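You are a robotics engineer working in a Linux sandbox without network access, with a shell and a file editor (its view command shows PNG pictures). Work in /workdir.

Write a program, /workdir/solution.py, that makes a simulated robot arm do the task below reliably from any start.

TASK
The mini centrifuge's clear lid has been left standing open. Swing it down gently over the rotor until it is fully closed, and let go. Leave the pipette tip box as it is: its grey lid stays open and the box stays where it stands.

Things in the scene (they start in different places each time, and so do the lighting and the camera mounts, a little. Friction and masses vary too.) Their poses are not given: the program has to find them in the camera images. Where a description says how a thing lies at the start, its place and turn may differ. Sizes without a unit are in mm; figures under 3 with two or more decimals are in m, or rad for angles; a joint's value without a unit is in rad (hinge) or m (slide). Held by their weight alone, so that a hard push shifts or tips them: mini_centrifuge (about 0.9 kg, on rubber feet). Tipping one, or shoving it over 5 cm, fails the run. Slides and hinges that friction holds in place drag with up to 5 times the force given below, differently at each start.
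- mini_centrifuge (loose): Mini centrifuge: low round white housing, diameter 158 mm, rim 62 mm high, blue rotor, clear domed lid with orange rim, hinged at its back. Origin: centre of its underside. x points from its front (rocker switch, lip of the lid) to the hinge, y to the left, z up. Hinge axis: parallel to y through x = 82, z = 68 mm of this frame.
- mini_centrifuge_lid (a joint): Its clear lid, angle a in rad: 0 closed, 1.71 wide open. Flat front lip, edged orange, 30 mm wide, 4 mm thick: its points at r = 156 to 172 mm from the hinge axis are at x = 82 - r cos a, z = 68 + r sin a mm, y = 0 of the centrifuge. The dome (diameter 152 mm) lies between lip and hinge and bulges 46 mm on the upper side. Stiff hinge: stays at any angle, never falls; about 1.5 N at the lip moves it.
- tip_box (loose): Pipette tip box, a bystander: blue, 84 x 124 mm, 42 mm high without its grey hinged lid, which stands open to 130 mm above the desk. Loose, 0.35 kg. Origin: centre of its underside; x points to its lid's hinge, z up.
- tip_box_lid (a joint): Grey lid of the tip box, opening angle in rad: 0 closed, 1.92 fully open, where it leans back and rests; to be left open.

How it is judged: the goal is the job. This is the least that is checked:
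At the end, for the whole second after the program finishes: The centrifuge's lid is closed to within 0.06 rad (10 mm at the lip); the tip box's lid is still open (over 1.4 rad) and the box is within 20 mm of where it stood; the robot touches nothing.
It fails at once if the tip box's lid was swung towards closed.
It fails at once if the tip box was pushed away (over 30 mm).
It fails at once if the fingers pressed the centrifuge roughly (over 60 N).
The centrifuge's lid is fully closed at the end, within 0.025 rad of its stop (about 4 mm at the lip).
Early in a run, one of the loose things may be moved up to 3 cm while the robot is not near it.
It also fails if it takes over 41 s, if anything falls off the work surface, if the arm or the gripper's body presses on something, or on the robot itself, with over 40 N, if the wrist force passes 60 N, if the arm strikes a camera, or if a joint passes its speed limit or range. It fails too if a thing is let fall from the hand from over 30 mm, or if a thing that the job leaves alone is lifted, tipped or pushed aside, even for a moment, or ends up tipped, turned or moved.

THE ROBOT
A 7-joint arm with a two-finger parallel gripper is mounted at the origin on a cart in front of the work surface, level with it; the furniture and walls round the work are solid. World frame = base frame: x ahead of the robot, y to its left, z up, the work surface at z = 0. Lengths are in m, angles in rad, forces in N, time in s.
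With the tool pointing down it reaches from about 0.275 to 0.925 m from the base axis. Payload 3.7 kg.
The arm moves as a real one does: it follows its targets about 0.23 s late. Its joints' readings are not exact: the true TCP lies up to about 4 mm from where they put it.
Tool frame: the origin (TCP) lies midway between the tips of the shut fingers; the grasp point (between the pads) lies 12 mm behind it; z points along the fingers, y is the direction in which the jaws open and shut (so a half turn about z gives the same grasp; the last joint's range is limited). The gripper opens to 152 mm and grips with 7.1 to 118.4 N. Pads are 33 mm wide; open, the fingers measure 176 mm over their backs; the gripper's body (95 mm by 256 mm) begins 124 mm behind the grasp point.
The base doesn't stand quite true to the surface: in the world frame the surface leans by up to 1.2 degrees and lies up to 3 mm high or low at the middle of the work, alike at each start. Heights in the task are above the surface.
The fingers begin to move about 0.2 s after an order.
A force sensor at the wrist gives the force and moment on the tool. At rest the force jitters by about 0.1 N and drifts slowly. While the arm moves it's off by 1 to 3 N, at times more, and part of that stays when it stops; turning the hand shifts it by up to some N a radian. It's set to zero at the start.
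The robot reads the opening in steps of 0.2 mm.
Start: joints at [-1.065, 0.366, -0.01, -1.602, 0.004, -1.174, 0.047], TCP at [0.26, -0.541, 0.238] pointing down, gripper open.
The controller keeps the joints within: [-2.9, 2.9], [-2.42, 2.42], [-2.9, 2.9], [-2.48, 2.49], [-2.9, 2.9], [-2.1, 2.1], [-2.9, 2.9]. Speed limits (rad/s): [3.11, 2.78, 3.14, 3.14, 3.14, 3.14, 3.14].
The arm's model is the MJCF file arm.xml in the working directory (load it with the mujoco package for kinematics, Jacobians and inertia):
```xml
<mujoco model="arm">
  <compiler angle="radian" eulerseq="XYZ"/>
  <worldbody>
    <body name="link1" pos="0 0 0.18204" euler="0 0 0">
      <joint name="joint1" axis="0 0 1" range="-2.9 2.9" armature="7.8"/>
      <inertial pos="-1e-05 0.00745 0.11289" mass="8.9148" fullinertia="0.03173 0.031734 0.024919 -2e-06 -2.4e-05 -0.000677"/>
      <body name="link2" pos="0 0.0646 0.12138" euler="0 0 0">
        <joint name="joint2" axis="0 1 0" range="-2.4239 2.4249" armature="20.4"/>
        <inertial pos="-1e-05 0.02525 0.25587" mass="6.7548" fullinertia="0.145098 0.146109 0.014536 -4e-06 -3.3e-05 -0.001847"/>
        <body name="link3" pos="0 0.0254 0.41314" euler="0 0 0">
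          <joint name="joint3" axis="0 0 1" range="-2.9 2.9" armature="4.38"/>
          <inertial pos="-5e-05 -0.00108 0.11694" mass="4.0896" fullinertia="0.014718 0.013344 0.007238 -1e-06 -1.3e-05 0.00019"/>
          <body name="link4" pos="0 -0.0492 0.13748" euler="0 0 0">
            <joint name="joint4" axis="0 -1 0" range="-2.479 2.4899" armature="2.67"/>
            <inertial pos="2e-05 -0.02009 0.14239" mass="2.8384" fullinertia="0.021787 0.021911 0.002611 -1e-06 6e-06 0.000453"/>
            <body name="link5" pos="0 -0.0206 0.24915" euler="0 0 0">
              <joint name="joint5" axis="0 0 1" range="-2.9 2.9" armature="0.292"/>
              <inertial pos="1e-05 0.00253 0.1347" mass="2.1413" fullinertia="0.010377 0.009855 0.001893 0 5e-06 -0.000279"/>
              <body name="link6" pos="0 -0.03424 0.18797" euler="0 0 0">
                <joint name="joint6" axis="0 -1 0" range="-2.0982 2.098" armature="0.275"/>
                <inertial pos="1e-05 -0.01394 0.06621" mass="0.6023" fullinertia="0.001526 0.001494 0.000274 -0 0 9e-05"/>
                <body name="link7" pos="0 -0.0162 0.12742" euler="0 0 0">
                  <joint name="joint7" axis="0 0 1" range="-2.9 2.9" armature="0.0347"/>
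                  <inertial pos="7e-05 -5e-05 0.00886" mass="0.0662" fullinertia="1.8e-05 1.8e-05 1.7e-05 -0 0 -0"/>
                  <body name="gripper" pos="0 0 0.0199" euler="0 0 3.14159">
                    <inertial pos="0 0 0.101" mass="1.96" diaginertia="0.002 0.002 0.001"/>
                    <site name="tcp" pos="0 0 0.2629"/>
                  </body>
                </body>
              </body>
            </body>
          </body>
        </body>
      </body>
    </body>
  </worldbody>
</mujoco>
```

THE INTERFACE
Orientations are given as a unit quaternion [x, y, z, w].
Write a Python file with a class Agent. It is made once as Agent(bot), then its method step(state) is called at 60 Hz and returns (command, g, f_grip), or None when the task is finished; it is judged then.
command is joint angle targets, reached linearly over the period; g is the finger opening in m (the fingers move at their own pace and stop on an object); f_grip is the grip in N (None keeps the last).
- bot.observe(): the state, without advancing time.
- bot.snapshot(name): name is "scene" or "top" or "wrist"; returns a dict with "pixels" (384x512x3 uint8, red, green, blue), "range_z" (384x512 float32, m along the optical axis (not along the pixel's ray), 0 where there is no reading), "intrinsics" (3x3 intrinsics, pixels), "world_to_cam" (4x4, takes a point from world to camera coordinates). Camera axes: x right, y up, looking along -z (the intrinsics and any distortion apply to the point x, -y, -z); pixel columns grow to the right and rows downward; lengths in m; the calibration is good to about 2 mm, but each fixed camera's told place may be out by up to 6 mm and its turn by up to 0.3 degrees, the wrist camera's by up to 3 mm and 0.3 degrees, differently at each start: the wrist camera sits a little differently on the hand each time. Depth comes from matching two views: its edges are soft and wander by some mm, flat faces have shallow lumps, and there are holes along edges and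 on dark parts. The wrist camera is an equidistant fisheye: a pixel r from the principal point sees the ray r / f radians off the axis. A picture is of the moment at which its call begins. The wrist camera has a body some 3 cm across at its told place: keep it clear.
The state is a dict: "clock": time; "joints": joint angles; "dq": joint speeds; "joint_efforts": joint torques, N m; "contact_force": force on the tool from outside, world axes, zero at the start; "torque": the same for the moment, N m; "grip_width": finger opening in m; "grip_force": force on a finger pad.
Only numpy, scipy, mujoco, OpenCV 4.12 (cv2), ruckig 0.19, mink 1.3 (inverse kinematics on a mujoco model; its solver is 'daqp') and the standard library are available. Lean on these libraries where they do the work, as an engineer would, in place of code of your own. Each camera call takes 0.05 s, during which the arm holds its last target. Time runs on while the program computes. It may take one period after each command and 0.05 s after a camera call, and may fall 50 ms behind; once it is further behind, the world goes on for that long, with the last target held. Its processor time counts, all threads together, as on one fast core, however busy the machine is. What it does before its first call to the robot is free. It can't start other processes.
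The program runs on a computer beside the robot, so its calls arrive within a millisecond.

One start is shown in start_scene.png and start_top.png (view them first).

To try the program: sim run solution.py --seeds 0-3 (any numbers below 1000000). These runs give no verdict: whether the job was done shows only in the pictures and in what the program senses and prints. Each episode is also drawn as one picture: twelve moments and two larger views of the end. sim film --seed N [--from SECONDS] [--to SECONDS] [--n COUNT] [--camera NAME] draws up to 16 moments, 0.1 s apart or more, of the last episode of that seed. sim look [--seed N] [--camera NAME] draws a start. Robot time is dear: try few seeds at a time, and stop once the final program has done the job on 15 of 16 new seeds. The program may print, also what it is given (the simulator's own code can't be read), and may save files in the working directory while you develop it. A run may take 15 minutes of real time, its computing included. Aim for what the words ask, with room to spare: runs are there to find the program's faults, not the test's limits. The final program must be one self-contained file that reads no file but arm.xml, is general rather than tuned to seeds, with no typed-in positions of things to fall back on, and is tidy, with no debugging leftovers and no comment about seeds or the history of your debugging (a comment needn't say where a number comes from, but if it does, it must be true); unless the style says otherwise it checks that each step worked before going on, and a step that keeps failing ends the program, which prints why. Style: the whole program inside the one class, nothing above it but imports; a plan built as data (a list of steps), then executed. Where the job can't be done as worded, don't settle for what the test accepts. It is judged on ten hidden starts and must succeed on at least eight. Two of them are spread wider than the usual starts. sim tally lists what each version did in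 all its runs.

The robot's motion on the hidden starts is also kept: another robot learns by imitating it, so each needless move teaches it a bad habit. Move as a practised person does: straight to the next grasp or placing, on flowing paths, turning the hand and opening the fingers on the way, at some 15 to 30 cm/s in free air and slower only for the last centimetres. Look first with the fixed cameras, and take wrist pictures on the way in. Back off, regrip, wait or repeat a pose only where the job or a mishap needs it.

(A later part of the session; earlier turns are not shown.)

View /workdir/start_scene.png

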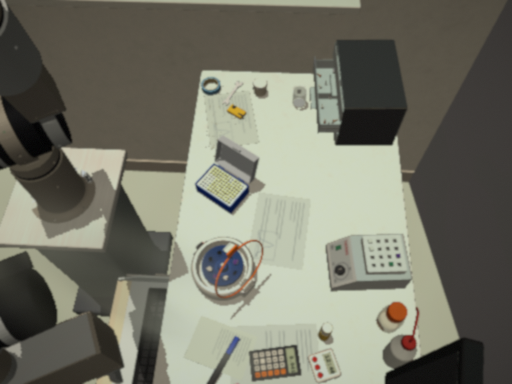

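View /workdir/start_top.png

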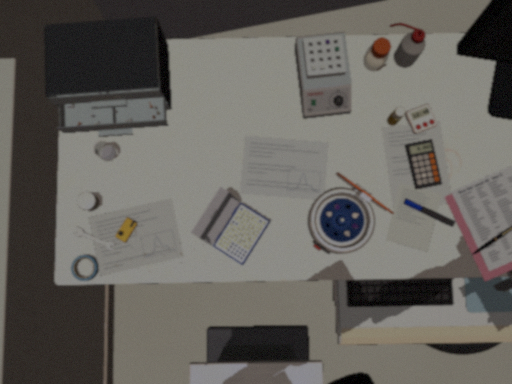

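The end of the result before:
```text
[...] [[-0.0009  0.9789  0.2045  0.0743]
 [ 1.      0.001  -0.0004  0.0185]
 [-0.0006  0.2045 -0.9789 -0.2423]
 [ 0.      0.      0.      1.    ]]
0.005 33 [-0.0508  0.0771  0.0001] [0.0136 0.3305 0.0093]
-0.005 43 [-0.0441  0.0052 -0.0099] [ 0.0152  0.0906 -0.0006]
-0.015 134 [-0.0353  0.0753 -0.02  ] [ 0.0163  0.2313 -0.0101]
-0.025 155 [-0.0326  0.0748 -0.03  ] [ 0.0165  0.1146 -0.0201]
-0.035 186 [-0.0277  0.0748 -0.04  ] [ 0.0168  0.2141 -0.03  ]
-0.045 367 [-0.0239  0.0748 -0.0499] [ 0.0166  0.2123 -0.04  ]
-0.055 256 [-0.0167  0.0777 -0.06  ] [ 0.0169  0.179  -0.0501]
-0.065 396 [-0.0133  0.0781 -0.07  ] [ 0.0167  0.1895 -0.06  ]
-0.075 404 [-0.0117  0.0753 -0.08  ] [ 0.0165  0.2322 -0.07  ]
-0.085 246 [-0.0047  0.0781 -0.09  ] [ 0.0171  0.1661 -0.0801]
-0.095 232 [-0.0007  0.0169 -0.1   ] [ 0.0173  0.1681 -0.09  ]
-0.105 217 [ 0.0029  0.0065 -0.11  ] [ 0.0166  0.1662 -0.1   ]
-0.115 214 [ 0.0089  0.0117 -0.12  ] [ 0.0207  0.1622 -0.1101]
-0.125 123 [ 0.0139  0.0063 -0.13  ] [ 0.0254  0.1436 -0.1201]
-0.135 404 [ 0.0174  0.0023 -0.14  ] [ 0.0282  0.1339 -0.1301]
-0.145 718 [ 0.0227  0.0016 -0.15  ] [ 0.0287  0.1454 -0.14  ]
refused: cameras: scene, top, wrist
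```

```bash
cd /workdir; cat > per.py <<'E'
import cv2
import numpy as np
from scipy.optimize import least_squares
from scipy.spatial import cKDTree
from scipy.spatial.transform import Rotation


class Per:
    HINGE = np.array([0.082, 0.0, 0.068])
    DOME_CENTRE = 0.082
    RING_RADIUS = 0.076
    RING_N = 0.0
    ROTOR_RADIUS = 0.050
    ROTOR_HEIGHT = 0.048
    WIDE_OPEN = 1.71

    def take_view(self, name):
        shot = self.bot.snapshot(name)
        return self.make_view(shot, name)

    def make_view(self, shot, name):
        to_world = np.linalg.inv(shot["world_to_cam"])
        k = np.asarray(shot["intrinsics"])
        return dict(rgb=shot["pixels"], depth=shot["range_z"], fisheye=name == "wrist",
                    focal=np.diag(k)[:2], centre=k[:2, 2], origin=to_world[:3, 3],
                    axes=to_world[:3, :3] * [1, -1, -1])

    @staticmethod
    def rays(view, pixels):
        """World rays through the pixels, scaled to unit depth along the optical axis."""
        xy = (pixels - view["centre"]) / view["focal"]
        if view["fisheye"]:
            off_axis = np.linalg.norm(xy, axis=1, keepdims=True) + 1e-9
            xy = xy * np.tan(off_axis) / off_axis
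        return np.c_[xy, np.ones(len(xy))] @ view["axes"].T

    @staticmethod
    def project(view, points):
        local = (points - view["origin"]) @ view["axes"]
        xy, z = local[..., :2], local[..., 2:]
        if view["fisheye"]:
            radius = np.linalg.norm(xy, axis=-1, keepdims=True) + 1e-9
            return xy * np.arctan2(radius, z) / radius * view["focal"] + view["centre"]
        return xy / z * view["focal"] + view["centre"]

    def cloud(self, view, stride=4):
        rows, cols = (stride * i for i in np.nonzero(view["depth"][::stride, ::stride]))
        return view["origin"] + self.rays(view, np.c_[cols, rows]) * view["depth"][rows, cols, None]

    def desk_normal(self, view):
        points = self.cloud(view)
        basis, plane = np.c_[points[:, :2], np.ones(len(points))], np.zeros(3)
        for band in (0.03, 0.012, 0.006, 0.004):
            near = (np.abs(basis @ plane - points[:, 2]) < band) & (np.hypot(*points[:, :2].T) > 0.3)
            plane = np.linalg.lstsq(basis[near], points[near, 2], rcond=None)[0]
        normal = np.r_[-plane[:2], 1]
        return normal / np.linalg.norm(normal)

    def desk_level(self, view):
        heights = self.cloud(view) @ self.desk[:, 2]
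        return np.median(heights[np.abs(heights) < 0.035])

    def ring_points(self, origin, yaw, angle, count):
        turn = np.linspace(0, 2 * np.pi, count, endpoint=False)
        r, y = self.DOME_CENTRE + self.RING_RADIUS * np.cos(turn), self.RING_RADIUS * np.sin(turn)
        yaw, angle = np.asarray(yaw)[..., None], np.asarray(angle)[..., None]
        x, z = self.HINGE[0] - r * np.cos(angle)+self.RING_N*np.sin(angle), self.HINGE[2] + r * np.sin(angle)+self.RING_N*np.cos(angle)
        flat = np.stack([x * np.cos(yaw) - y * np.sin(yaw), x * np.sin(yaw) + y * np.cos(yaw), z], -1)
        return origin + flat @ self.desk.T

    @staticmethod
    def colour_masks(view):
        rgb = cv2.GaussianBlur(view["rgb"].astype(np.float32), (0, 0), 0.7)
        sample = rgb[::8, ::8].reshape(-1, 3)
        light = sample.sum(1)
        white = np.median(sample[light >= np.percentile(light, 75)], axis=0)
        red, green, blue = cv2.split(rgb / white)
        warmth = (red - green) / (red + green + 0.1)
        thin = cv2.morphologyEx(np.maximum(warmth, 0), cv2.MORPH_TOPHAT, np.ones((11, 11), np.uint8))
        orange = (thin > 0.07) & (green > 0.75 * blue) & (red > blue)
        return (blue - red) / (blue + red + 0.1) > 0.15, orange

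    def rotor_candidates(self, view, blue, level):
        """Centres of rotor-sized circles on the outlines of blue patches."""
        outlines = cv2.findContours(blue.astype(np.uint8), cv2.RETR_EXTERNAL, cv2.CHAIN_APPROX_NONE)[0]
        outlines = [o[:, 0] for o in outlines if cv2.contourArea(o) > 40]
        if not outlines:
            return []
        rays, eye = self.rays(view, np.vstack(outlines)) @ self.desk, view["origin"] @ self.desk
        edge = (eye + rays * (level + self.ROTOR_HEIGHT - eye[2]) / rays[:, 2:])[:, :2]
        cell, reach = 0.004, 1.0
        votes = np.histogram2d(*edge.T, bins=(250, 500), range=((0, reach), (-reach, reach)))[0]
        offsets = np.hypot(*np.mgrid[-15:16, -15:16]) * cell - self.ROTOR_RADIUS
        votes = cv2.filter2D((votes > 0).astype(np.float32), -1, np.exp(-(offsets / cell) ** 2))
        found = []
        for _ in range(3):
            col, row = cv2.minMaxLoc(votes)[3]
            cv2.circle(votes, (col, row), 15, 0, -1)
            centre = (np.array([row, col]) + 0.5) * cell - [0, reach]
            for band in (0.006, 0.004, 0.003, 0.003):
                spokes = edge - centre
                length = np.linalg.norm(spokes, axis=1)
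                on = np.abs(length - self.ROTOR_RADIUS) < band
                centre += np.linalg.lstsq(spokes[on] / length[on, None], length[on] - self.ROTOR_RADIUS, rcond=0.1)[0]
            sectors = np.unique(np.degrees(np.arctan2(*spokes[on].T)) // 10)
            if len(sectors) >= 16:
                found.append(self.desk @ np.r_[centre, level])
                self.dbg.append((len(sectors), round(1e3*np.median(length[on]),1)))
        return found

    def locate(self, view, yaws=None):
        self.dbg=[]
        blue, orange = self.colour_masks(view)
        gap = cv2.distanceTransform((~orange).astype(np.uint8), cv2.DIST_L2, 3)
        gap[[0, -1]] = gap[:, [0, -1]] = 99

        def gaps(points):
            pixels = np.clip(np.rint(self.project(view, points)), 0, np.array(gap.shape[::-1]) - 1).astype(int)
            return gap[pixels[..., 1], pixels[..., 0]]

        if yaws is None: yaws=np.arange(-np.pi, np.pi, 0.07)
        yaw, angle = (g.ravel() for g in np.meshgrid(yaws, np.linspace(0, self.WIDE_OPEN, 30)))
        guesses = []
        for origin in self.rotor_candidates(view, blue, self.desk_level(view)):
            cost = np.minimum(gaps(self.ring_points(origin, yaw, angle, 24)), 6).mean(1)
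            best = cost.argmin()
            guesses.append((cost[best], origin, yaw[best], angle[best]))
        if not guesses:
            return None
        _, origin, yaw, angle = min(guesses, key=lambda g: g[0])
        pixels = np.argwhere(orange)[:, ::-1]

        def ring(x):
            return self.ring_points(origin + self.desk[:, :2] @ x[:2], x[2], x[3], 120)

        x = np.array([0, 0, yaw, angle])
        pixels = pixels[cKDTree(self.project(view, ring(x))).query(pixels)[0] < 7]
        if len(pixels) < 40:
            return None
        pixels = pixels[::len(pixels) // 300 + 1]

        def misfit(x):
            curve = self.project(view, ring(x))
            nearest = cKDTree(curve).query(pixels)[1]
            along = (np.roll(curve, -1, 0) - np.roll(curve, 1, 0))[nearest]
            away = pixels - curve[nearest]
            across = (along[:, 0] * away[:, 1] - along[:, 1] * away[:, 0]) / np.linalg.norm(along, axis=1)
            return np.r_[across, np.tile(x[:2] / 0.002, 25)]

        x = least_squares(misfit, x, loss="soft_l1", f_scale=1.5, x_scale=[0.1, 0.1, 1, 1], max_nfev=8).x
        support = np.mean(gaps(ring(x)) < 1.5)
        self.dbg.append((x[:2]*1e3).round(1))
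        return dict(origin=origin + self.desk[:, :2] @ x[:2], yaw=x[2], angle=x[3], support=support)
E
cat > tp.py <<'E'
import pickle,time,cv2,numpy as np
from per import *
cv2.setNumThreads(1)
np.set_printoptions(precision=4,suppress=True)
p=Per();ims=[]
for i in range(8):
    D=pickle.load(open(f'data/s{i}.pkl','rb'))
    V=[p.make_view(D[n],n) for n in('top','scene')]
    N=[p.desk_normal(v) for v in V];print(i,N)
    p.desk=Rotation.align_vectors([np.mean(N,0)],[[0,0,1]])[0].as_matrix()
    for v in V:
        t=time.process_time();e=p.locate(v);t=time.process_time()-t
        print('  ',e['origin'],'%.3f %.3f %.2f t=%.3f'%(e['yaw'],e['angle'],e['support'],t),p.dbg)
        b,o=p.colour_masks(v);im=v['rgb'][...,::-1].copy();im[b]=(255,0,0);im[o]=(0,128,255)
        R=p.project(v,p.ring_points(e['origin'],e['yaw'],e['angle'],40));c=p.project(v,e['origin']+[0.02,0,.07]).astype(int)-60
        im=cv2.resize(im[c[1]:c[1]+120,c[0]:c[0]+120],None,fx=3,fy=3,interpolation=0)
        for r in R: cv2.circle(im,tuple(((r-c+.5)*3).astype(int)),1,(0,255,0),-1)
        ims.append(im)
cv2.imwrite('pics/z.png',np.vstack([np.hstack(ims[i:i+4]) for i in range(0,16,4)]))
E
OMP_NUM_THREADS=1 python tp.py
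```

View /workdir/pics/z.png

```text
0 [array([-0.012 , -0.0083,  0.9999]), array([-0.0102, -0.0124,  0.9999])]
   [ 0.5381  0.0546 -0.0035] -0.462 1.009 1.00 t=0.034 [(34, np.float64(49.8)), array([-0.5,  0.5])]
   [0.5302 0.0603 0.0075] -0.472 1.023 0.92 t=0.027 [(34, np.float64(49.9)), array([ 0.3, -2. ])]
1 [array([-0.0129, -0.0113,  0.9999]), array([-0.0151, -0.0114,  0.9998])]
   [ 0.6089 -0.1881 -0.0066] 0.658 1.091 0.97 t=0.028 [(32, np.float64(50.0)), array([-0.4, -0.1])]
   [ 0.6138 -0.1903 -0.0029] 0.665 1.086 0.94 t=0.030 [(36, np.float64(50.5)), (18, np.float64(50.0)), array([-0.4, -0.6])]
2 [array([-0.0133, -0.0103,  0.9999]), array([-0.0156, -0.0129,  0.9998])]
   [0.5399 0.1635 0.006 ] -0.109 1.206 0.88 t=0.025 [(29, np.float64(50.7)), array([-0.9,  0.2])]
   [0.5326 0.1667 0.0078] -0.099 1.202 0.95 t=0.022 [(33, np.float64(51.6)), array([ 0.6, -1.9])]
3 [array([-0.0109, -0.0048,  0.9999]), array([-0.0153, -0.0052,  0.9999])]
   [ 0.4775 -0.1688  0.0004] 0.209 1.427 1.00 t=0.025 [(36, np.float64(49.0)), array([0.1, 0. ])]
   [ 0.4766 -0.1604 -0.0058] 0.215 1.434 0.92 t=0.024 [(35, np.float64(51.4)), array([ 0.1, -0.1])]
4 [array([-0.0118, -0.0084,  0.9999]), array([-0.0119, -0.0063,  0.9999])]
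   [ 0.5915  0.101  -0.003 ] -0.200 1.419 0.86 t=0.024 [(36, np.float64(49.5)), array([-0.2,  0. ])]
   [0.5892 0.099  0.0111] -0.191 1.424 0.76 t=0.025 [(32, np.float64(49.5)), array([ 0.2, -0.6])]
5 [array([-0.0111, -0.0085,  0.9999]), array([-0.013 , -0.0064,  0.9999])]
   [ 0.5121 -0.2881 -0.0147] -0.540 1.084 1.00 t=0.024 [(28, np.float64(49.4)), array([-0.8,  0.7])]
   [ 0.5128 -0.2855 -0.0051] -0.529 1.094 1.00 t=0.024 [(32, np.float64(50.0)), array([ 0.1, -1.3])]
6 [array([-0.014 , -0.0049,  0.9999]), array([-0.0143, -0.0088,  0.9999])]
   [0.5416 0.1701 0.0008] -0.309 1.011 1.00 t=0.026 [(31, np.float64(48.7)), array([-0.9, -0.5])]
   [0.5418 0.1754 0.0061] -0.312 1.007 0.91 t=0.027 [(33, np.float64(49.9)), array([ 0.1, -1.8])]
7 [array([-0.0189, -0.0094,  0.9998]), array([-0.0125, -0.0106,  0.9999])]
   [ 0.5504 -0.2335 -0.0036] -0.806 1.030 1.00 t=0.025 [(28, np.float64(49.6)), array([-0.9,  0.7])]
   [ 0.5442 -0.2294 -0.0038] -0.790 1.041 1.00 t=0.026 [(25, np.float64(50.0)), array([ 0.1, -1.8])]
```

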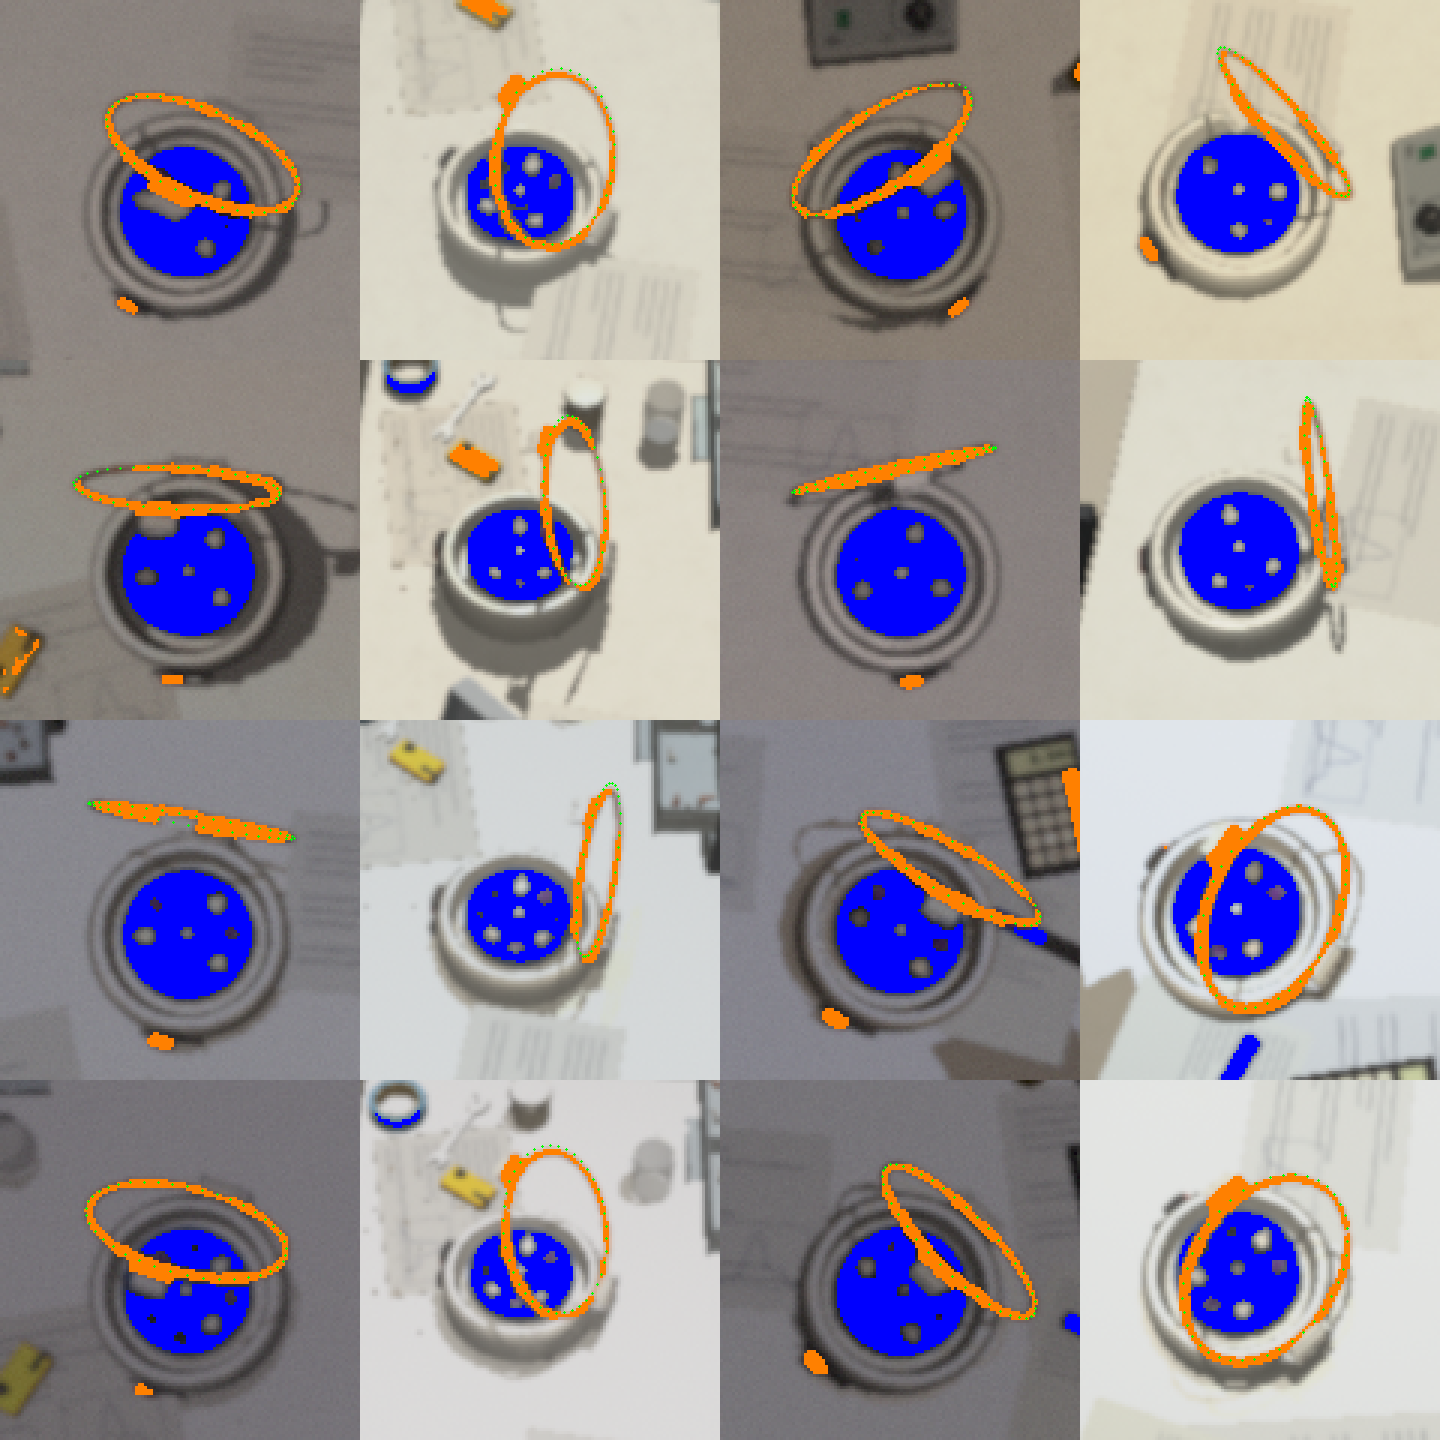

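```bash
cd /workdir; cat > exp_tail.py <<'E'

import mujoco, mink, pickle
class Agent(Per):
    def __init__(s,bot):
        s.bot=bot; s.m=mujoco.MjModel.from_xml_path('arm.xml'); s.c=mink.Configuration(s.m)
        s.task=mink.FrameTask('tcp','site',1.0,0.5); s.post=mink.PostureTask(s.m,[0,0,.01,0,0,0,0]); s.g=None; s.log=[]; s.views=[]; s.tag=''
        s.d=mujoco.MjData(s.m)
    def fk(s,q):
        s.d.qpos[:]=q; mujoco.mj_kinematics(s.m,s.d); return s.d.site_xpos[0].copy()
    def ik(s,p,yaw):
        R=np.array([[np.cos(yaw),np.sin(yaw),0],[np.sin(yaw),-np.cos(yaw),0],[0,0,-1]])
        s.task.set_target(mink.SE3.from_rotation_and_translation(mink.SO3.from_matrix(R),p))
        for _ in range(2): s.c.integrate_inplace(mink.solve_ik(s.c,[s.task,s.post],1,'daqp',1e-6),1)
        s.p,s.yaw=p,yaw
        return s.c.q.copy(),0.0,30
    def step(s,st):
        s.st=st
        if s.g is None:
            s.c.update(st['joints']); s.post.set_target(st['joints']); s.p=s.fk(st['joints']); s.yaw=-1.123; s.g=s.run()
        r=next(s.g,None)
        s.log.append((st['clock'],s.tag,s.p,s.fk(st['joints']),st['contact_force'],st['torque']))
        if r is None: pickle.dump((s.log,s.views,s.e,s.desk),open('data/e_%d.pkl'%round(1e3*abs(s.e['origin'][1])),'wb'));print(s.e)
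        return r
    def mv(s,p,T,yaw=None):
        p0,y0=s.p,s.yaw; yaw=y0 if yaw is None else yaw
        for u in np.linspace(0,1,int(T*60)):
            w=u**3*(10-15*u+6*u*u); yield s.ik(p0+w*(p-p0),y0+w*(yaw-y0))
    def W(s,x,y,z): return s.e['origin']+s.desk@Rotation.from_euler('z',s.e['yaw']).apply([x,y,z])
    def pic(s,tag):
        v=s.take_view('wrist'); s.views.append((tag,s.st['clock'],v)); return v
    def run(s):
        V=[s.take_view(n) for n in('top','scene')]
        s.desk=Rotation.align_vectors([np.mean([s.desk_normal(v) for v in V],0)],[[0,0,1]])[0].as_matrix()
        s.e=s.locate(V[0]); print(s.e)
        yield from s.mv(s.W(-.02,-.16,.27),2.5,s.e['yaw']); yield from s.mv(s.p,.6)
        print(s.locate(s.pic('side')))
        yield from s.mv(s.W(-.02,0,.28),1); yield from s.mv(s.p,.6)
        e=s.locate(s.pic('above')); print(e)
        if e: s.e=e
        r,n=.138,.031
        def tip(a): return s.W(.082-r*np.cos(a)+n*np.sin(a)+.0165,0,.068+r*np.sin(a)+n*np.cos(a))
        a=s.e['angle']+.2
        yield from s.mv(np.r_[tip(a)[:2],.28],.9,s.e['yaw']); yield from s.mv(tip(a),.8); yield from s.mv(s.p,.4)
        s.pic('entry'); f0=s.st['contact_force'].copy(); s.tag='arc'; k=0
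        while a>-.1 and np.linalg.norm(s.st['contact_force']-f0)<20:
            a-=(.35 if a>.35 else .1)/60; k+=1
            if k%40==0: s.pic('arc')
            yield s.ik(tip(a),s.yaw)
        s.tag='up'
        yield from s.mv(s.p+[0,0,.02],.6)
        for x,z in ((0,.122),(-.045,.12),(-.06,.115),(-.075,.106),(-.085,.097)):
            s.tag='mv'; yield from s.mv(s.W(x,0,z+.003),.6); yield from s.mv(s.p,.3); f0=s.st['contact_force'].copy(); s.tag='probe%g'%x
            while np.linalg.norm(s.st['contact_force']-f0)<3 and s.p[2]>.07 and s.st['clock']<36: yield s.ik(s.p-[0,0,.012/60],s.yaw)
            s.tag='mv'; yield from s.mv(s.p+[0,0,.012],.3)
        yield from s.mv(s.W(-.03,0,.2),1); yield from s.mv(s.p,.5); s.pic('end')
E
cat per.py exp_tail.py > exp.py; sim run exp.py --seeds 3; ls data pics
```

```text
seed 3: ran (33.22 s)
  peaks (forces smoothed over 0.04 s; joint_speed as a share of its limit): {'wrist_N': 27.41, 'joint_speed': 0.2}
  printed:
    {'origin': array([ 4.77510470e-01, -1.68782653e-01,  3.59750619e-04]), 'yaw': np.float64(0.20930679389156517), 'angle': np.float64(1.427084680671104), 'support': np.float64(1.0)}
    {'origin': array([ 4.78415773e-01, -1.61627888e-01,  3.43444992e-05]), 'yaw': np.float64(0.19893856918965136), 'angle': np.float64(1.438976935930178), 'support': np.float64(0.925)}
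    {'origin': array([ 4.78019487e-01, -1.64125543e-01,  3.80089555e-04]), 'yaw': np.float64(0.19993038801428753), 'angle': np.float64(1.4438101618670476), 'support': np.float64(0.9916666666666667)}
    {'origin': array([ 4.78019487e-01, -1.64125543e-01,  3.80089555e-04]), 'yaw': np.float64(0.19993038801428753), 'angle': np.float64(1.4438101618670476), 'support': np.float64(0.9916666666666667)}
seed 3 drawn, picture: /workdir/pics/film_9_3.png
1 run
data:
e_164.pkl
s0.pkl
s1.pkl
s2.pkl
s3.pkl
s4.pkl
s5.pkl
s6.pkl
s7.pkl

pics:
all_scene.png
all_top.png
all_wrist.png
film_9_3.png
h.png
look_1.png
z.png
```

```bash
cd /workdir; python -c "import matplotlib" ; cat > an.py <<'E'
import pickle,sys,cv2,numpy as np
from per import *
np.set_printoptions(precision=1,suppress=True,linewidth=150)
log,views,e,desk=pickle.load(open(sys.argv[1],'rb'))
R=desk@Rotation.from_euler('z',e['yaw']).as_matrix();L=lambda p:(p-e['origin'])@R*1e3
for i,(t,tag,c,p,f,m) in enumerate(log):
    if tag in('arc','up') and i%8==0: print('%.2f'%t,tag,L(c),L(p),f@R,(m@R*100))
last=None
for i,(t,tag,c,p,f,m) in enumerate(log):
    if last and last.startswith('probe') and tag!=last:
        print(last)
        for j in range(i-15,i+16,5): print('   ',L(log[j][2]),L(log[j][3]),log[j][4]@R,log[j][5]@R*100)
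    last=tag
p=Per();p.desk=desk
for tag,t,v in views:
    x=p.locate(v); print(tag,round(t,2),x and (L(x['origin']),round(x['yaw'],3),round(x['angle'],3),round(x['support'],2)),p.dbg)
ims=[v['rgb'][...,::-1] for _,_,v in views];ims=ims[:4]+ims[4:-1:2][:4]+ims[-1:];ims+=[ims[0]*0]*9
cv2.imwrite('pics/z.png',np.vstack([np.hstack(ims[i:i+3]) for i in (0,3,6)]))
E
python an.py data/e_164.pkl
```

View /workdir/pics/z.png

View /workdir/pics/film_9_3.png

```text
7.00 arc [138.7  -0.  203.6] [139.7  -0.3 204.4] [-0.7 -0.2 -0.3] [ 1.5 -1.3  0.8]
7.18 arc [132.3   0.  205.3] [139.4  -0.  203.6] [-0.3 -0.2 -0.1] [-0.2 -3.8 -0.3]
7.32 arc [125.9   0.  206.8] [135.9   1.3 200.9] [-0.8 -0.1 -0.4] [ 1.1 -1.6 -2. ]
7.45 arc [119.4  -0.  207.9] [130.7   3.4 200.1] [-0.7  0.2 -1.1] [-0.2 -0.6  0.9]
7.58 arc [112.8   0.  208.7] [125.4   3.8 204.3] [-0.2 -0.3 -0.5] [ 2.3 -2.   0.6]
7.77 arc [106.2   0.  209.2] [116.1   1.7 208. ] [-0.8 -0.3 -0.5] [-0.3  3.  -0.2]
7.90 arc [ 99.7   0.  209.4] [110.1   0.6 209. ] [-1.  -0.4  0.4] [0.3 1.  0.3]
8.03 arc [ 93.1  -0.  209.3] [105.7  -0.2 209.5] [4.3 1.2 3. ] [  49.7 -120.9   -1.6]
8.17 arc [ 86.5   0.  208.9] [ 99.2  -0.  209.8] [3.7 0.9 2.5] [  36.5 -111.8   -1.3]
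8.30 arc [ 79.9  -0.  208.2] [ 92.1   0.  209.4] [3.1 0.9 3.6] [  22.6 -107.3   -1.3]
8.48 arc [ 73.4  -0.  207.2] [ 82.7   0.1 208.5] [3.4 0.2 2.6] [   8.7 -100.8    0.5]
8.62 arc [ 66.9  -0.  205.9] [ 77.1   0.1 207.8] [3.2 0.2 2.6] [  3.4 -98.8   0.4]
8.75 arc [ 60.5   0.  204.2] [ 71.6   0.2 206.7] [2.9 0.  3.4] [-10.1 -88.1   0.5]
8.88 arc [ 54.2   0.  202.3] [ 65.4   0.2 205.4] [ 2.7 -1.3  3.7] [-20.8 -80.9   2.7]
9.02 arc [ 48.    0.  200.1] [ 59.1   0.2 203.7] [ 2.9 -1.1  4.1] [-27.9 -71.7   1.7]
9.20 arc [ 41.9  -0.  197.6] [ 50.4   0.2 201. ] [ 1.7 -1.4  5.3] [-40.4 -52.2   2.9]
9.33 arc [ 35.9  -0.  194.8] [ 45.2   0.2 199.1] [ 1.2 -1.8  5.2] [-41.2 -49.8   3.7]
9.47 arc [ 30.   -0.  191.8] [ 39.9   0.2 196.8] [ 0.8 -2.1  7. ] [-49.2 -25.5   4.1]
9.60 arc [ 24.3  -0.  188.4] [ 34.1   0.3 194.2] [ 0.2 -2.2  7.5] [-59.1 -10.7   5.2]
9.73 arc [ 18.8  -0.  184.9] [ 28.2   0.3 191.1] [-0.1 -2.9  7.8] [-68.6   6.    5. ]
9.92 arc [ 13.4  -0.  181. ] [ 20.3   0.3 186.4] [-1.1 -2.9  8.4] [-81.5  34.    5.2]
10.05 arc [  8.3  -0.  176.9] [ 15.5   0.4 183.3] [-1.3 -2.6  7.7] [-86.7  44.    3.9]
10.18 arc [  3.3  -0.  172.6] [ 10.8   0.4 179.9] [-2.3 -3.4  8.6] [-97.6  68.4   4.8]
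10.32 arc [ -1.5  -0.  168. ] [  5.8   0.5 176. ] [-3.4 -4.4  8.9] [-107.1   87.6    6.2]
10.45 arc [ -6.    0.  163.3] [  0.7   0.5 171.6] [-4.5 -4.   9. ] [-117.   104.6    6.2]
10.63 arc [-10.4  -0.  158.3] [ -6.1   0.6 165.2] [-5.  -4.8  8.5] [-129.7  130.1    7.1]
10.77 arc [-14.5  -0.  153.1] [-10.    0.6 161.1] [-5.  -4.8  8.5] [-134.6  140.8    5.9]
10.90 arc [-18.3  -0.  147.7] [-13.7   0.6 156.9] [-5.5 -5.   8.7] [-133.4  147.8    6.9]
11.03 arc [-21.    0.  143.7] [-17.4   0.6 152.5] [-5.3 -4.6  8. ] [-125.5  141.7    5.8]
11.17 arc [-22.    0.  142.1] [-20.6   0.5 148.4] [-4.4 -3.6  6.6] [-107.6  116.8    5.5]
11.35 arc [-23.    0.  140.5] [-22.9   0.5 145.3] [-3.8 -2.6  6.4] [-84.6 100.9   5.1]
11.48 arc [-23.9   0.  138.9] [-23.8   0.5 144. ] [-4.3 -2.4  5.9] [-73.3  98.6   4.2]
11.62 arc [-24.8  -0.  137.2] [-24.5   0.4 142.9] [-3.5 -2.2  6.4] [-64.3  95.    2.3]
11.75 arc [-25.8   0.  135.6] [-25.3   0.4 141.8] [-3.4 -1.9  5.8] [-51.7  88.7   2. ]
11.88 arc [-26.6   0.  133.9] [-26.1   0.4 140.6] [-2.9 -1.2  6.3] [-35.7  85.    2. ]
12.07 arc [-27.5   0.  132.2] [-27.2   0.4 139. ] [-3.3 -0.5  6.2] [-10.6  75.   -0. ]
12.20 arc [-28.4   0.  130.6] [-27.9   0.4 138. ] [-3.5  0.1  6.7] [ 3.5 78.   2.7]
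12.33 arc [-29.2  -0.  128.9] [-28.5   0.4 137. ] [-3.2  0.3  7. ] [14.9 76.6 -0.7]
12.47 arc [-30.   -0.  127.1] [-29.7   0.5 135.2] [-5.3 -0.8  7.8] [-19.9 123.7  -4.3]
12.60 arc [-30.8   0.  125.4] [-30.9   0.5 133.4] [-5.9 -1.1  8.7] [-36.3 149.6  -3. ]
12.78 arc [-31.5  -0.  123.7] [-32.3   0.6 131. ] [-7.5 -1.6  9.3] [-51.1 181.8  -4.9]
12.92 arc [-32.2  -0.  122. ] [-33.2   0.6 129.5] [-7.3 -1.8  9.2] [-59.2 198.1  -7.2]
13.05 arc [-32.9  -0.  120.2] [-33.9   0.6 128. ] [-7.9 -1.8  9.2] [-59.2 204.2  -6.5]
13.18 arc [-33.6  -0.  118.5] [-34.7   0.6 126.4] [-8.2 -2.   9.1] [-61.8 209.9  -7.8]
13.32 arc [-34.3  -0.  116.7] [-35.4   0.7 124.6] [-8.7 -2.4  9.4] [-63.9 210.6  -7.3]
13.50 arc [-34.9   0.  114.9] [-36.4   0.6 122.2] [-8.  -2.   8.8] [-67.7 216.3  -8.2]
13.63 arc [-35.5   0.  113.1] [-37.    0.7 120.6] [-8.2 -2.3  8.5] [-71.8 217.2  -6.4]
13.77 arc [-36.1   0.  111.3] [-37.5   0.6 119.1] [-9.3 -2.7  9.1] [-70.7 220.7  -9.4]
13.90 arc [-36.7  -0.  109.5] [-38.2   0.7 117.4] [-9.  -2.5  8.4] [-73.  227.4  -7.9]
14.03 arc [-37.2  -0.  107.7] [-38.8   0.7 115.6] [-9.3 -2.1  8.6] [-74.4 227.7  -7.8]
14.22 arc [-37.8   0.  105.9] [-39.6   0.7 113.1] [-9.  -2.4  8.4] [-77.8 232.   -8.5]
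14.35 arc [-38.3  -0.  104.1] [-40.1   0.7 111.6] [-8.8 -2.9  7.9] [-78.9 231.6  -7.9]
14.48 arc [-38.7  -0.  102.3] [-40.6   0.7 110. ] [-9.2 -2.5  7.6] [-79.5 236.1  -7.6]
14.62 arc [-39.2  -0.  100.4] [-41.1   0.7 108.3] [-9.5 -2.9  7.7] [-80.  240.4  -9.5]
14.75 up [-39.4   0.   99.3] [-42.6   0.9 106.6] [-15.7  -4.8  17. ] [-160.3  406.9  -13.6]
14.88 up [-39.4   0.  102.2] [-43.1   1.1 105.1] [-12.3   1.5  23.5] [ 40.3 304.5  -5.7]
15.02 up [-39.3   0.  109.8] [-43.1   1.1 105.1] [-12.3   1.4  24. ] [ 36.2 306.   -6.7]
15.15 up [-39.2   0.  117.1] [-43.4   1.3 105.1] [-5.5 -1.7 19. ] [-53.  132.3  -7.6]
15.28 up [-39.2   0.  119.3] [-45.2   2.6 108.1] [-1.7  0.6 -1.3] [7.2 7.5 1.1]
probe0
    [ -0.2  -0.  111.4] [  0.3  -0.3 114.5] [-0.5 -0.2 -0.4] [2.6 1.1 0.9]
    [ -0.2  -0.  110.4] [  0.1  -0.2 113.4] [-0.7 -0.  -0.3] [ 0.7  0.2 -0.3]
    [ -0.2  -0.  109.4] [ -0.   -0.2 112.3] [-0.6 -0.1 -0.6] [ 1.1 -1.   0.3]
    [ -0.2  -0.  108.6] [ -0.1  -0.2 111.4] [-0.9  0.7  7.8] [20.  15.3 -0.8]
    [ -0.2  -0.  110.5] [ -0.   -0.2 111. ] [-2.7  2.  22.7] [67.3 76.1 -0.2]
    [ -0.1  -0.  116.5] [ -0.   -0.2 111. ] [-3.4  2.7 26.8] [80.  92.5  0.1]
    [ -0.1  -0.  120.4] [  0.   -0.2 111. ] [-3.5  2.7 26.9] [82.3 95.3 -0.5]
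probe-0.045
    [-45.2  -0.  105.4] [-45.1   0.1 108.2] [-1.   0.1 -0.2] [ 1.3  0.  -0.7]
    [-45.3  -0.  104.4] [-45.1   0.1 107.2] [-1.   0.3 -0.7] [1.9 2.3 0.3]
    [-45.3  -0.  103.4] [-45.2   0.1 106.2] [-0.9  0.2 -0.6] [ 0.4  0.6 -0.8]
    [-45.3  -0.  102.6] [-45.1   0.  105.3] [-0.6  1.3  4.1] [25.6 -4.6  0.1]
    [-45.3  -0.  104.5] [-45.1  -0.2 104.7] [-1.2  3.8 17. ] [106.7   9.9   4. ]
    [-45.2  -0.  110.5] [-45.1  -0.2 104.5] [-2.2  4.4 22.3] [123.   23.4   5.3]
    [-45.1  -0.  114.4] [-45.1  -0.2 104.5] [-2.3  4.4 22.3] [122.6  24.6   3.7]
probe-0.06
    [-60.2  -0.  100.6] [-60.2  -0.1 103.5] [-0.2  0.1 -0.6] [1.2 1.9 0.2]
    [-60.3  -0.   99.6] [-60.2  -0.1 102.4] [-0.   0.2 -0.3] [ 2.1 -2.  -1.7]
    [-60.3  -0.   98.6] [-60.2  -0.1 101.4] [ 0.1  0.  -0.4] [ 2.5  0.6 -0.9]
    [-60.3  -0.   97.8] [-60.2  -0.1 100.5] [-0.1  0.   3.4] [13.3 -2.1 -1.1]
    [-60.3  -0.   99.7] [-60.2  -0.2  99.9] [-2.3  2.  16. ] [56.6 36.1  2.6]
    [-60.2  -0.  105.7] [-60.2  -0.2  99.6] [-3.   2.3 21.3] [69.2 52.2  4.2]
    [-60.1  -0.  109.6] [-60.2  -0.2  99.6] [-3.   2.4 21.3] [72.1 52.9  1.1]
probe-0.075
    [-75.3  -0.   89.4] [-75.2  -0.1  92.3] [ 0.   0.3 -0.4] [2.6 0.2 0.5]
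    [-75.3  -0.   88.4] [-75.3  -0.1  91.2] [-0.5  0.3 -0.3] [1.8 1.  2.1]
    [-75.3  -0.   87.4] [-75.3  -0.1  90.2] [-0.4  0.3 -0.3] [1.2 0.4 1.7]
    [-75.3  -0.1  86.6] [-75.4  -0.1  89.3] [-1.  -0.1  3.9] [ 3.9 20.2 -0.1]
    [-75.3  -0.   88.5] [-75.5  -0.1  88.5] [-2.8  0.8 10.1] [16.7 52.6  1. ]
    [-75.2  -0.   94.5] [-75.9  -0.3  87.9] [-2.4  0.7  8.4] [25.6 46.4  0.9]
    [-75.1  -0.   98.4] [-76.   -0.4  87.9] [-2.   1.4  7.1] [45.1 43.7  2.7]
probe-0.085
    [-85.4  -0.1  73.6] [-85.4  -0.2  76.5] [-0.2  0.3 -0.3] [2.1 1.5 0.2]
    [-85.4  -0.1  72.6] [-85.3  -0.1  75.4] [-0.  -0.7 -0. ] [ 0.2 -0.6  0.2]
    [-85.4  -0.1  71.6] [-85.3   0.1  74.4] [-0.3 -0.  -0.1] [ 1.8 -0.1  1.6]
    [-85.4  -0.1  70.8] [-85.3   0.1  73.4] [-0.5 -0.   0.1] [-1.3  1.5 -0.7]
    [-85.4  -0.1  72.7] [-85.4  -0.   72.4] [-0.6 -0.1 -0.2] [ 0.2  0.5 -0. ]
    [-85.3  -0.   78.7] [-85.7  -0.2  71.7] [-0.5 -0.  -0.5] [ 0.4 -0.6 -0.1]
    [-85.2  -0.   82.6] [-85.7  -0.3  71.7] [-0.7 -0.3 -0.2] [0.5 1.2 0.1]
side 3.2 (array([ 0.9,  2.4, -0.4]), np.float64(0.199), np.float64(1.439), np.float64(0.92)) [(36, np.float64(51.9)), array([ 0.9, -0.4])]
above 4.85 (array([0., 0., 0.]), np.float64(0.2), np.float64(1.444), np.float64(0.99)) [(31, np.float64(50.4)), array([ 0.7, -0.1])]
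entry 7.0 None []
arc 7.7 None []
arc 8.42 None []
arc 9.13 (array([ 0.2, -0.4, -0.4]), np.float64(0.208), np.float64(1.064), np.float64(0.75)) [(24, np.float64(50.4)), array([-0.1, -0.3])]
arc 9.85 (array([ 1.2, -0. , -0.4]), np.float64(0.232), np.float64(0.762), np.float64(0.77)) [(26, np.float64(50.5)), array([0.9, 0. ])]
arc 10.57 (array([ 1.4, -0. , -0.5]), np.float64(0.316), np.float64(0.489), np.float64(0.8)) [(31, np.float64(51.2)), array([1.6, 0.2])]
arc 11.28 (array([ 0.6, -0.1, -0.6]), np.float64(0.222), np.float64(0.281), np.float64(0.85)) [(29, np.float64(51.3)), array([-0.1,  0.1])]
arc 12.0 (array([ 0.4, -0.3, -0.6]), np.float64(0.133), np.float64(0.219), np.float64(0.86)) [(32, np.float64(51.6)), array([ 0.2, -0.1])]
arc 12.72 (array([ 0.1, -0.5, -0.7]), np.float64(0.087), np.float64(0.15), np.float64(0.86)) [(32, np.float64(51.7)), array([-0.1, -0.3])]
arc 13.43 (array([ 0.7, -0.3, -0.7]), np.float64(0.372), np.float64(0.076), np.float64(0.87)) [(32, np.float64(51.7)), array([-0.9, -0.1])]
arc 14.15 (array([ 1.8, -0.5, -0.8]), np.float64(-2.285), np.float64(-0.012), np.float64(0.87)) [(24, np.float64(50.7)), array([-1.7,  0.3])]
end 31.87 (array([ 1.6,  0.9, -0.4]), np.float64(-0.396), np.float64(-0.079), np.float64(0.88)) [(36, np.float64(51.3)), array([0.2, 0.5])]
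Traceback (most recent call last):
  File "<string>", line 1, in <module>
    import matplotlib
ModuleNotFoundError: No module named 'matplotlib'
```

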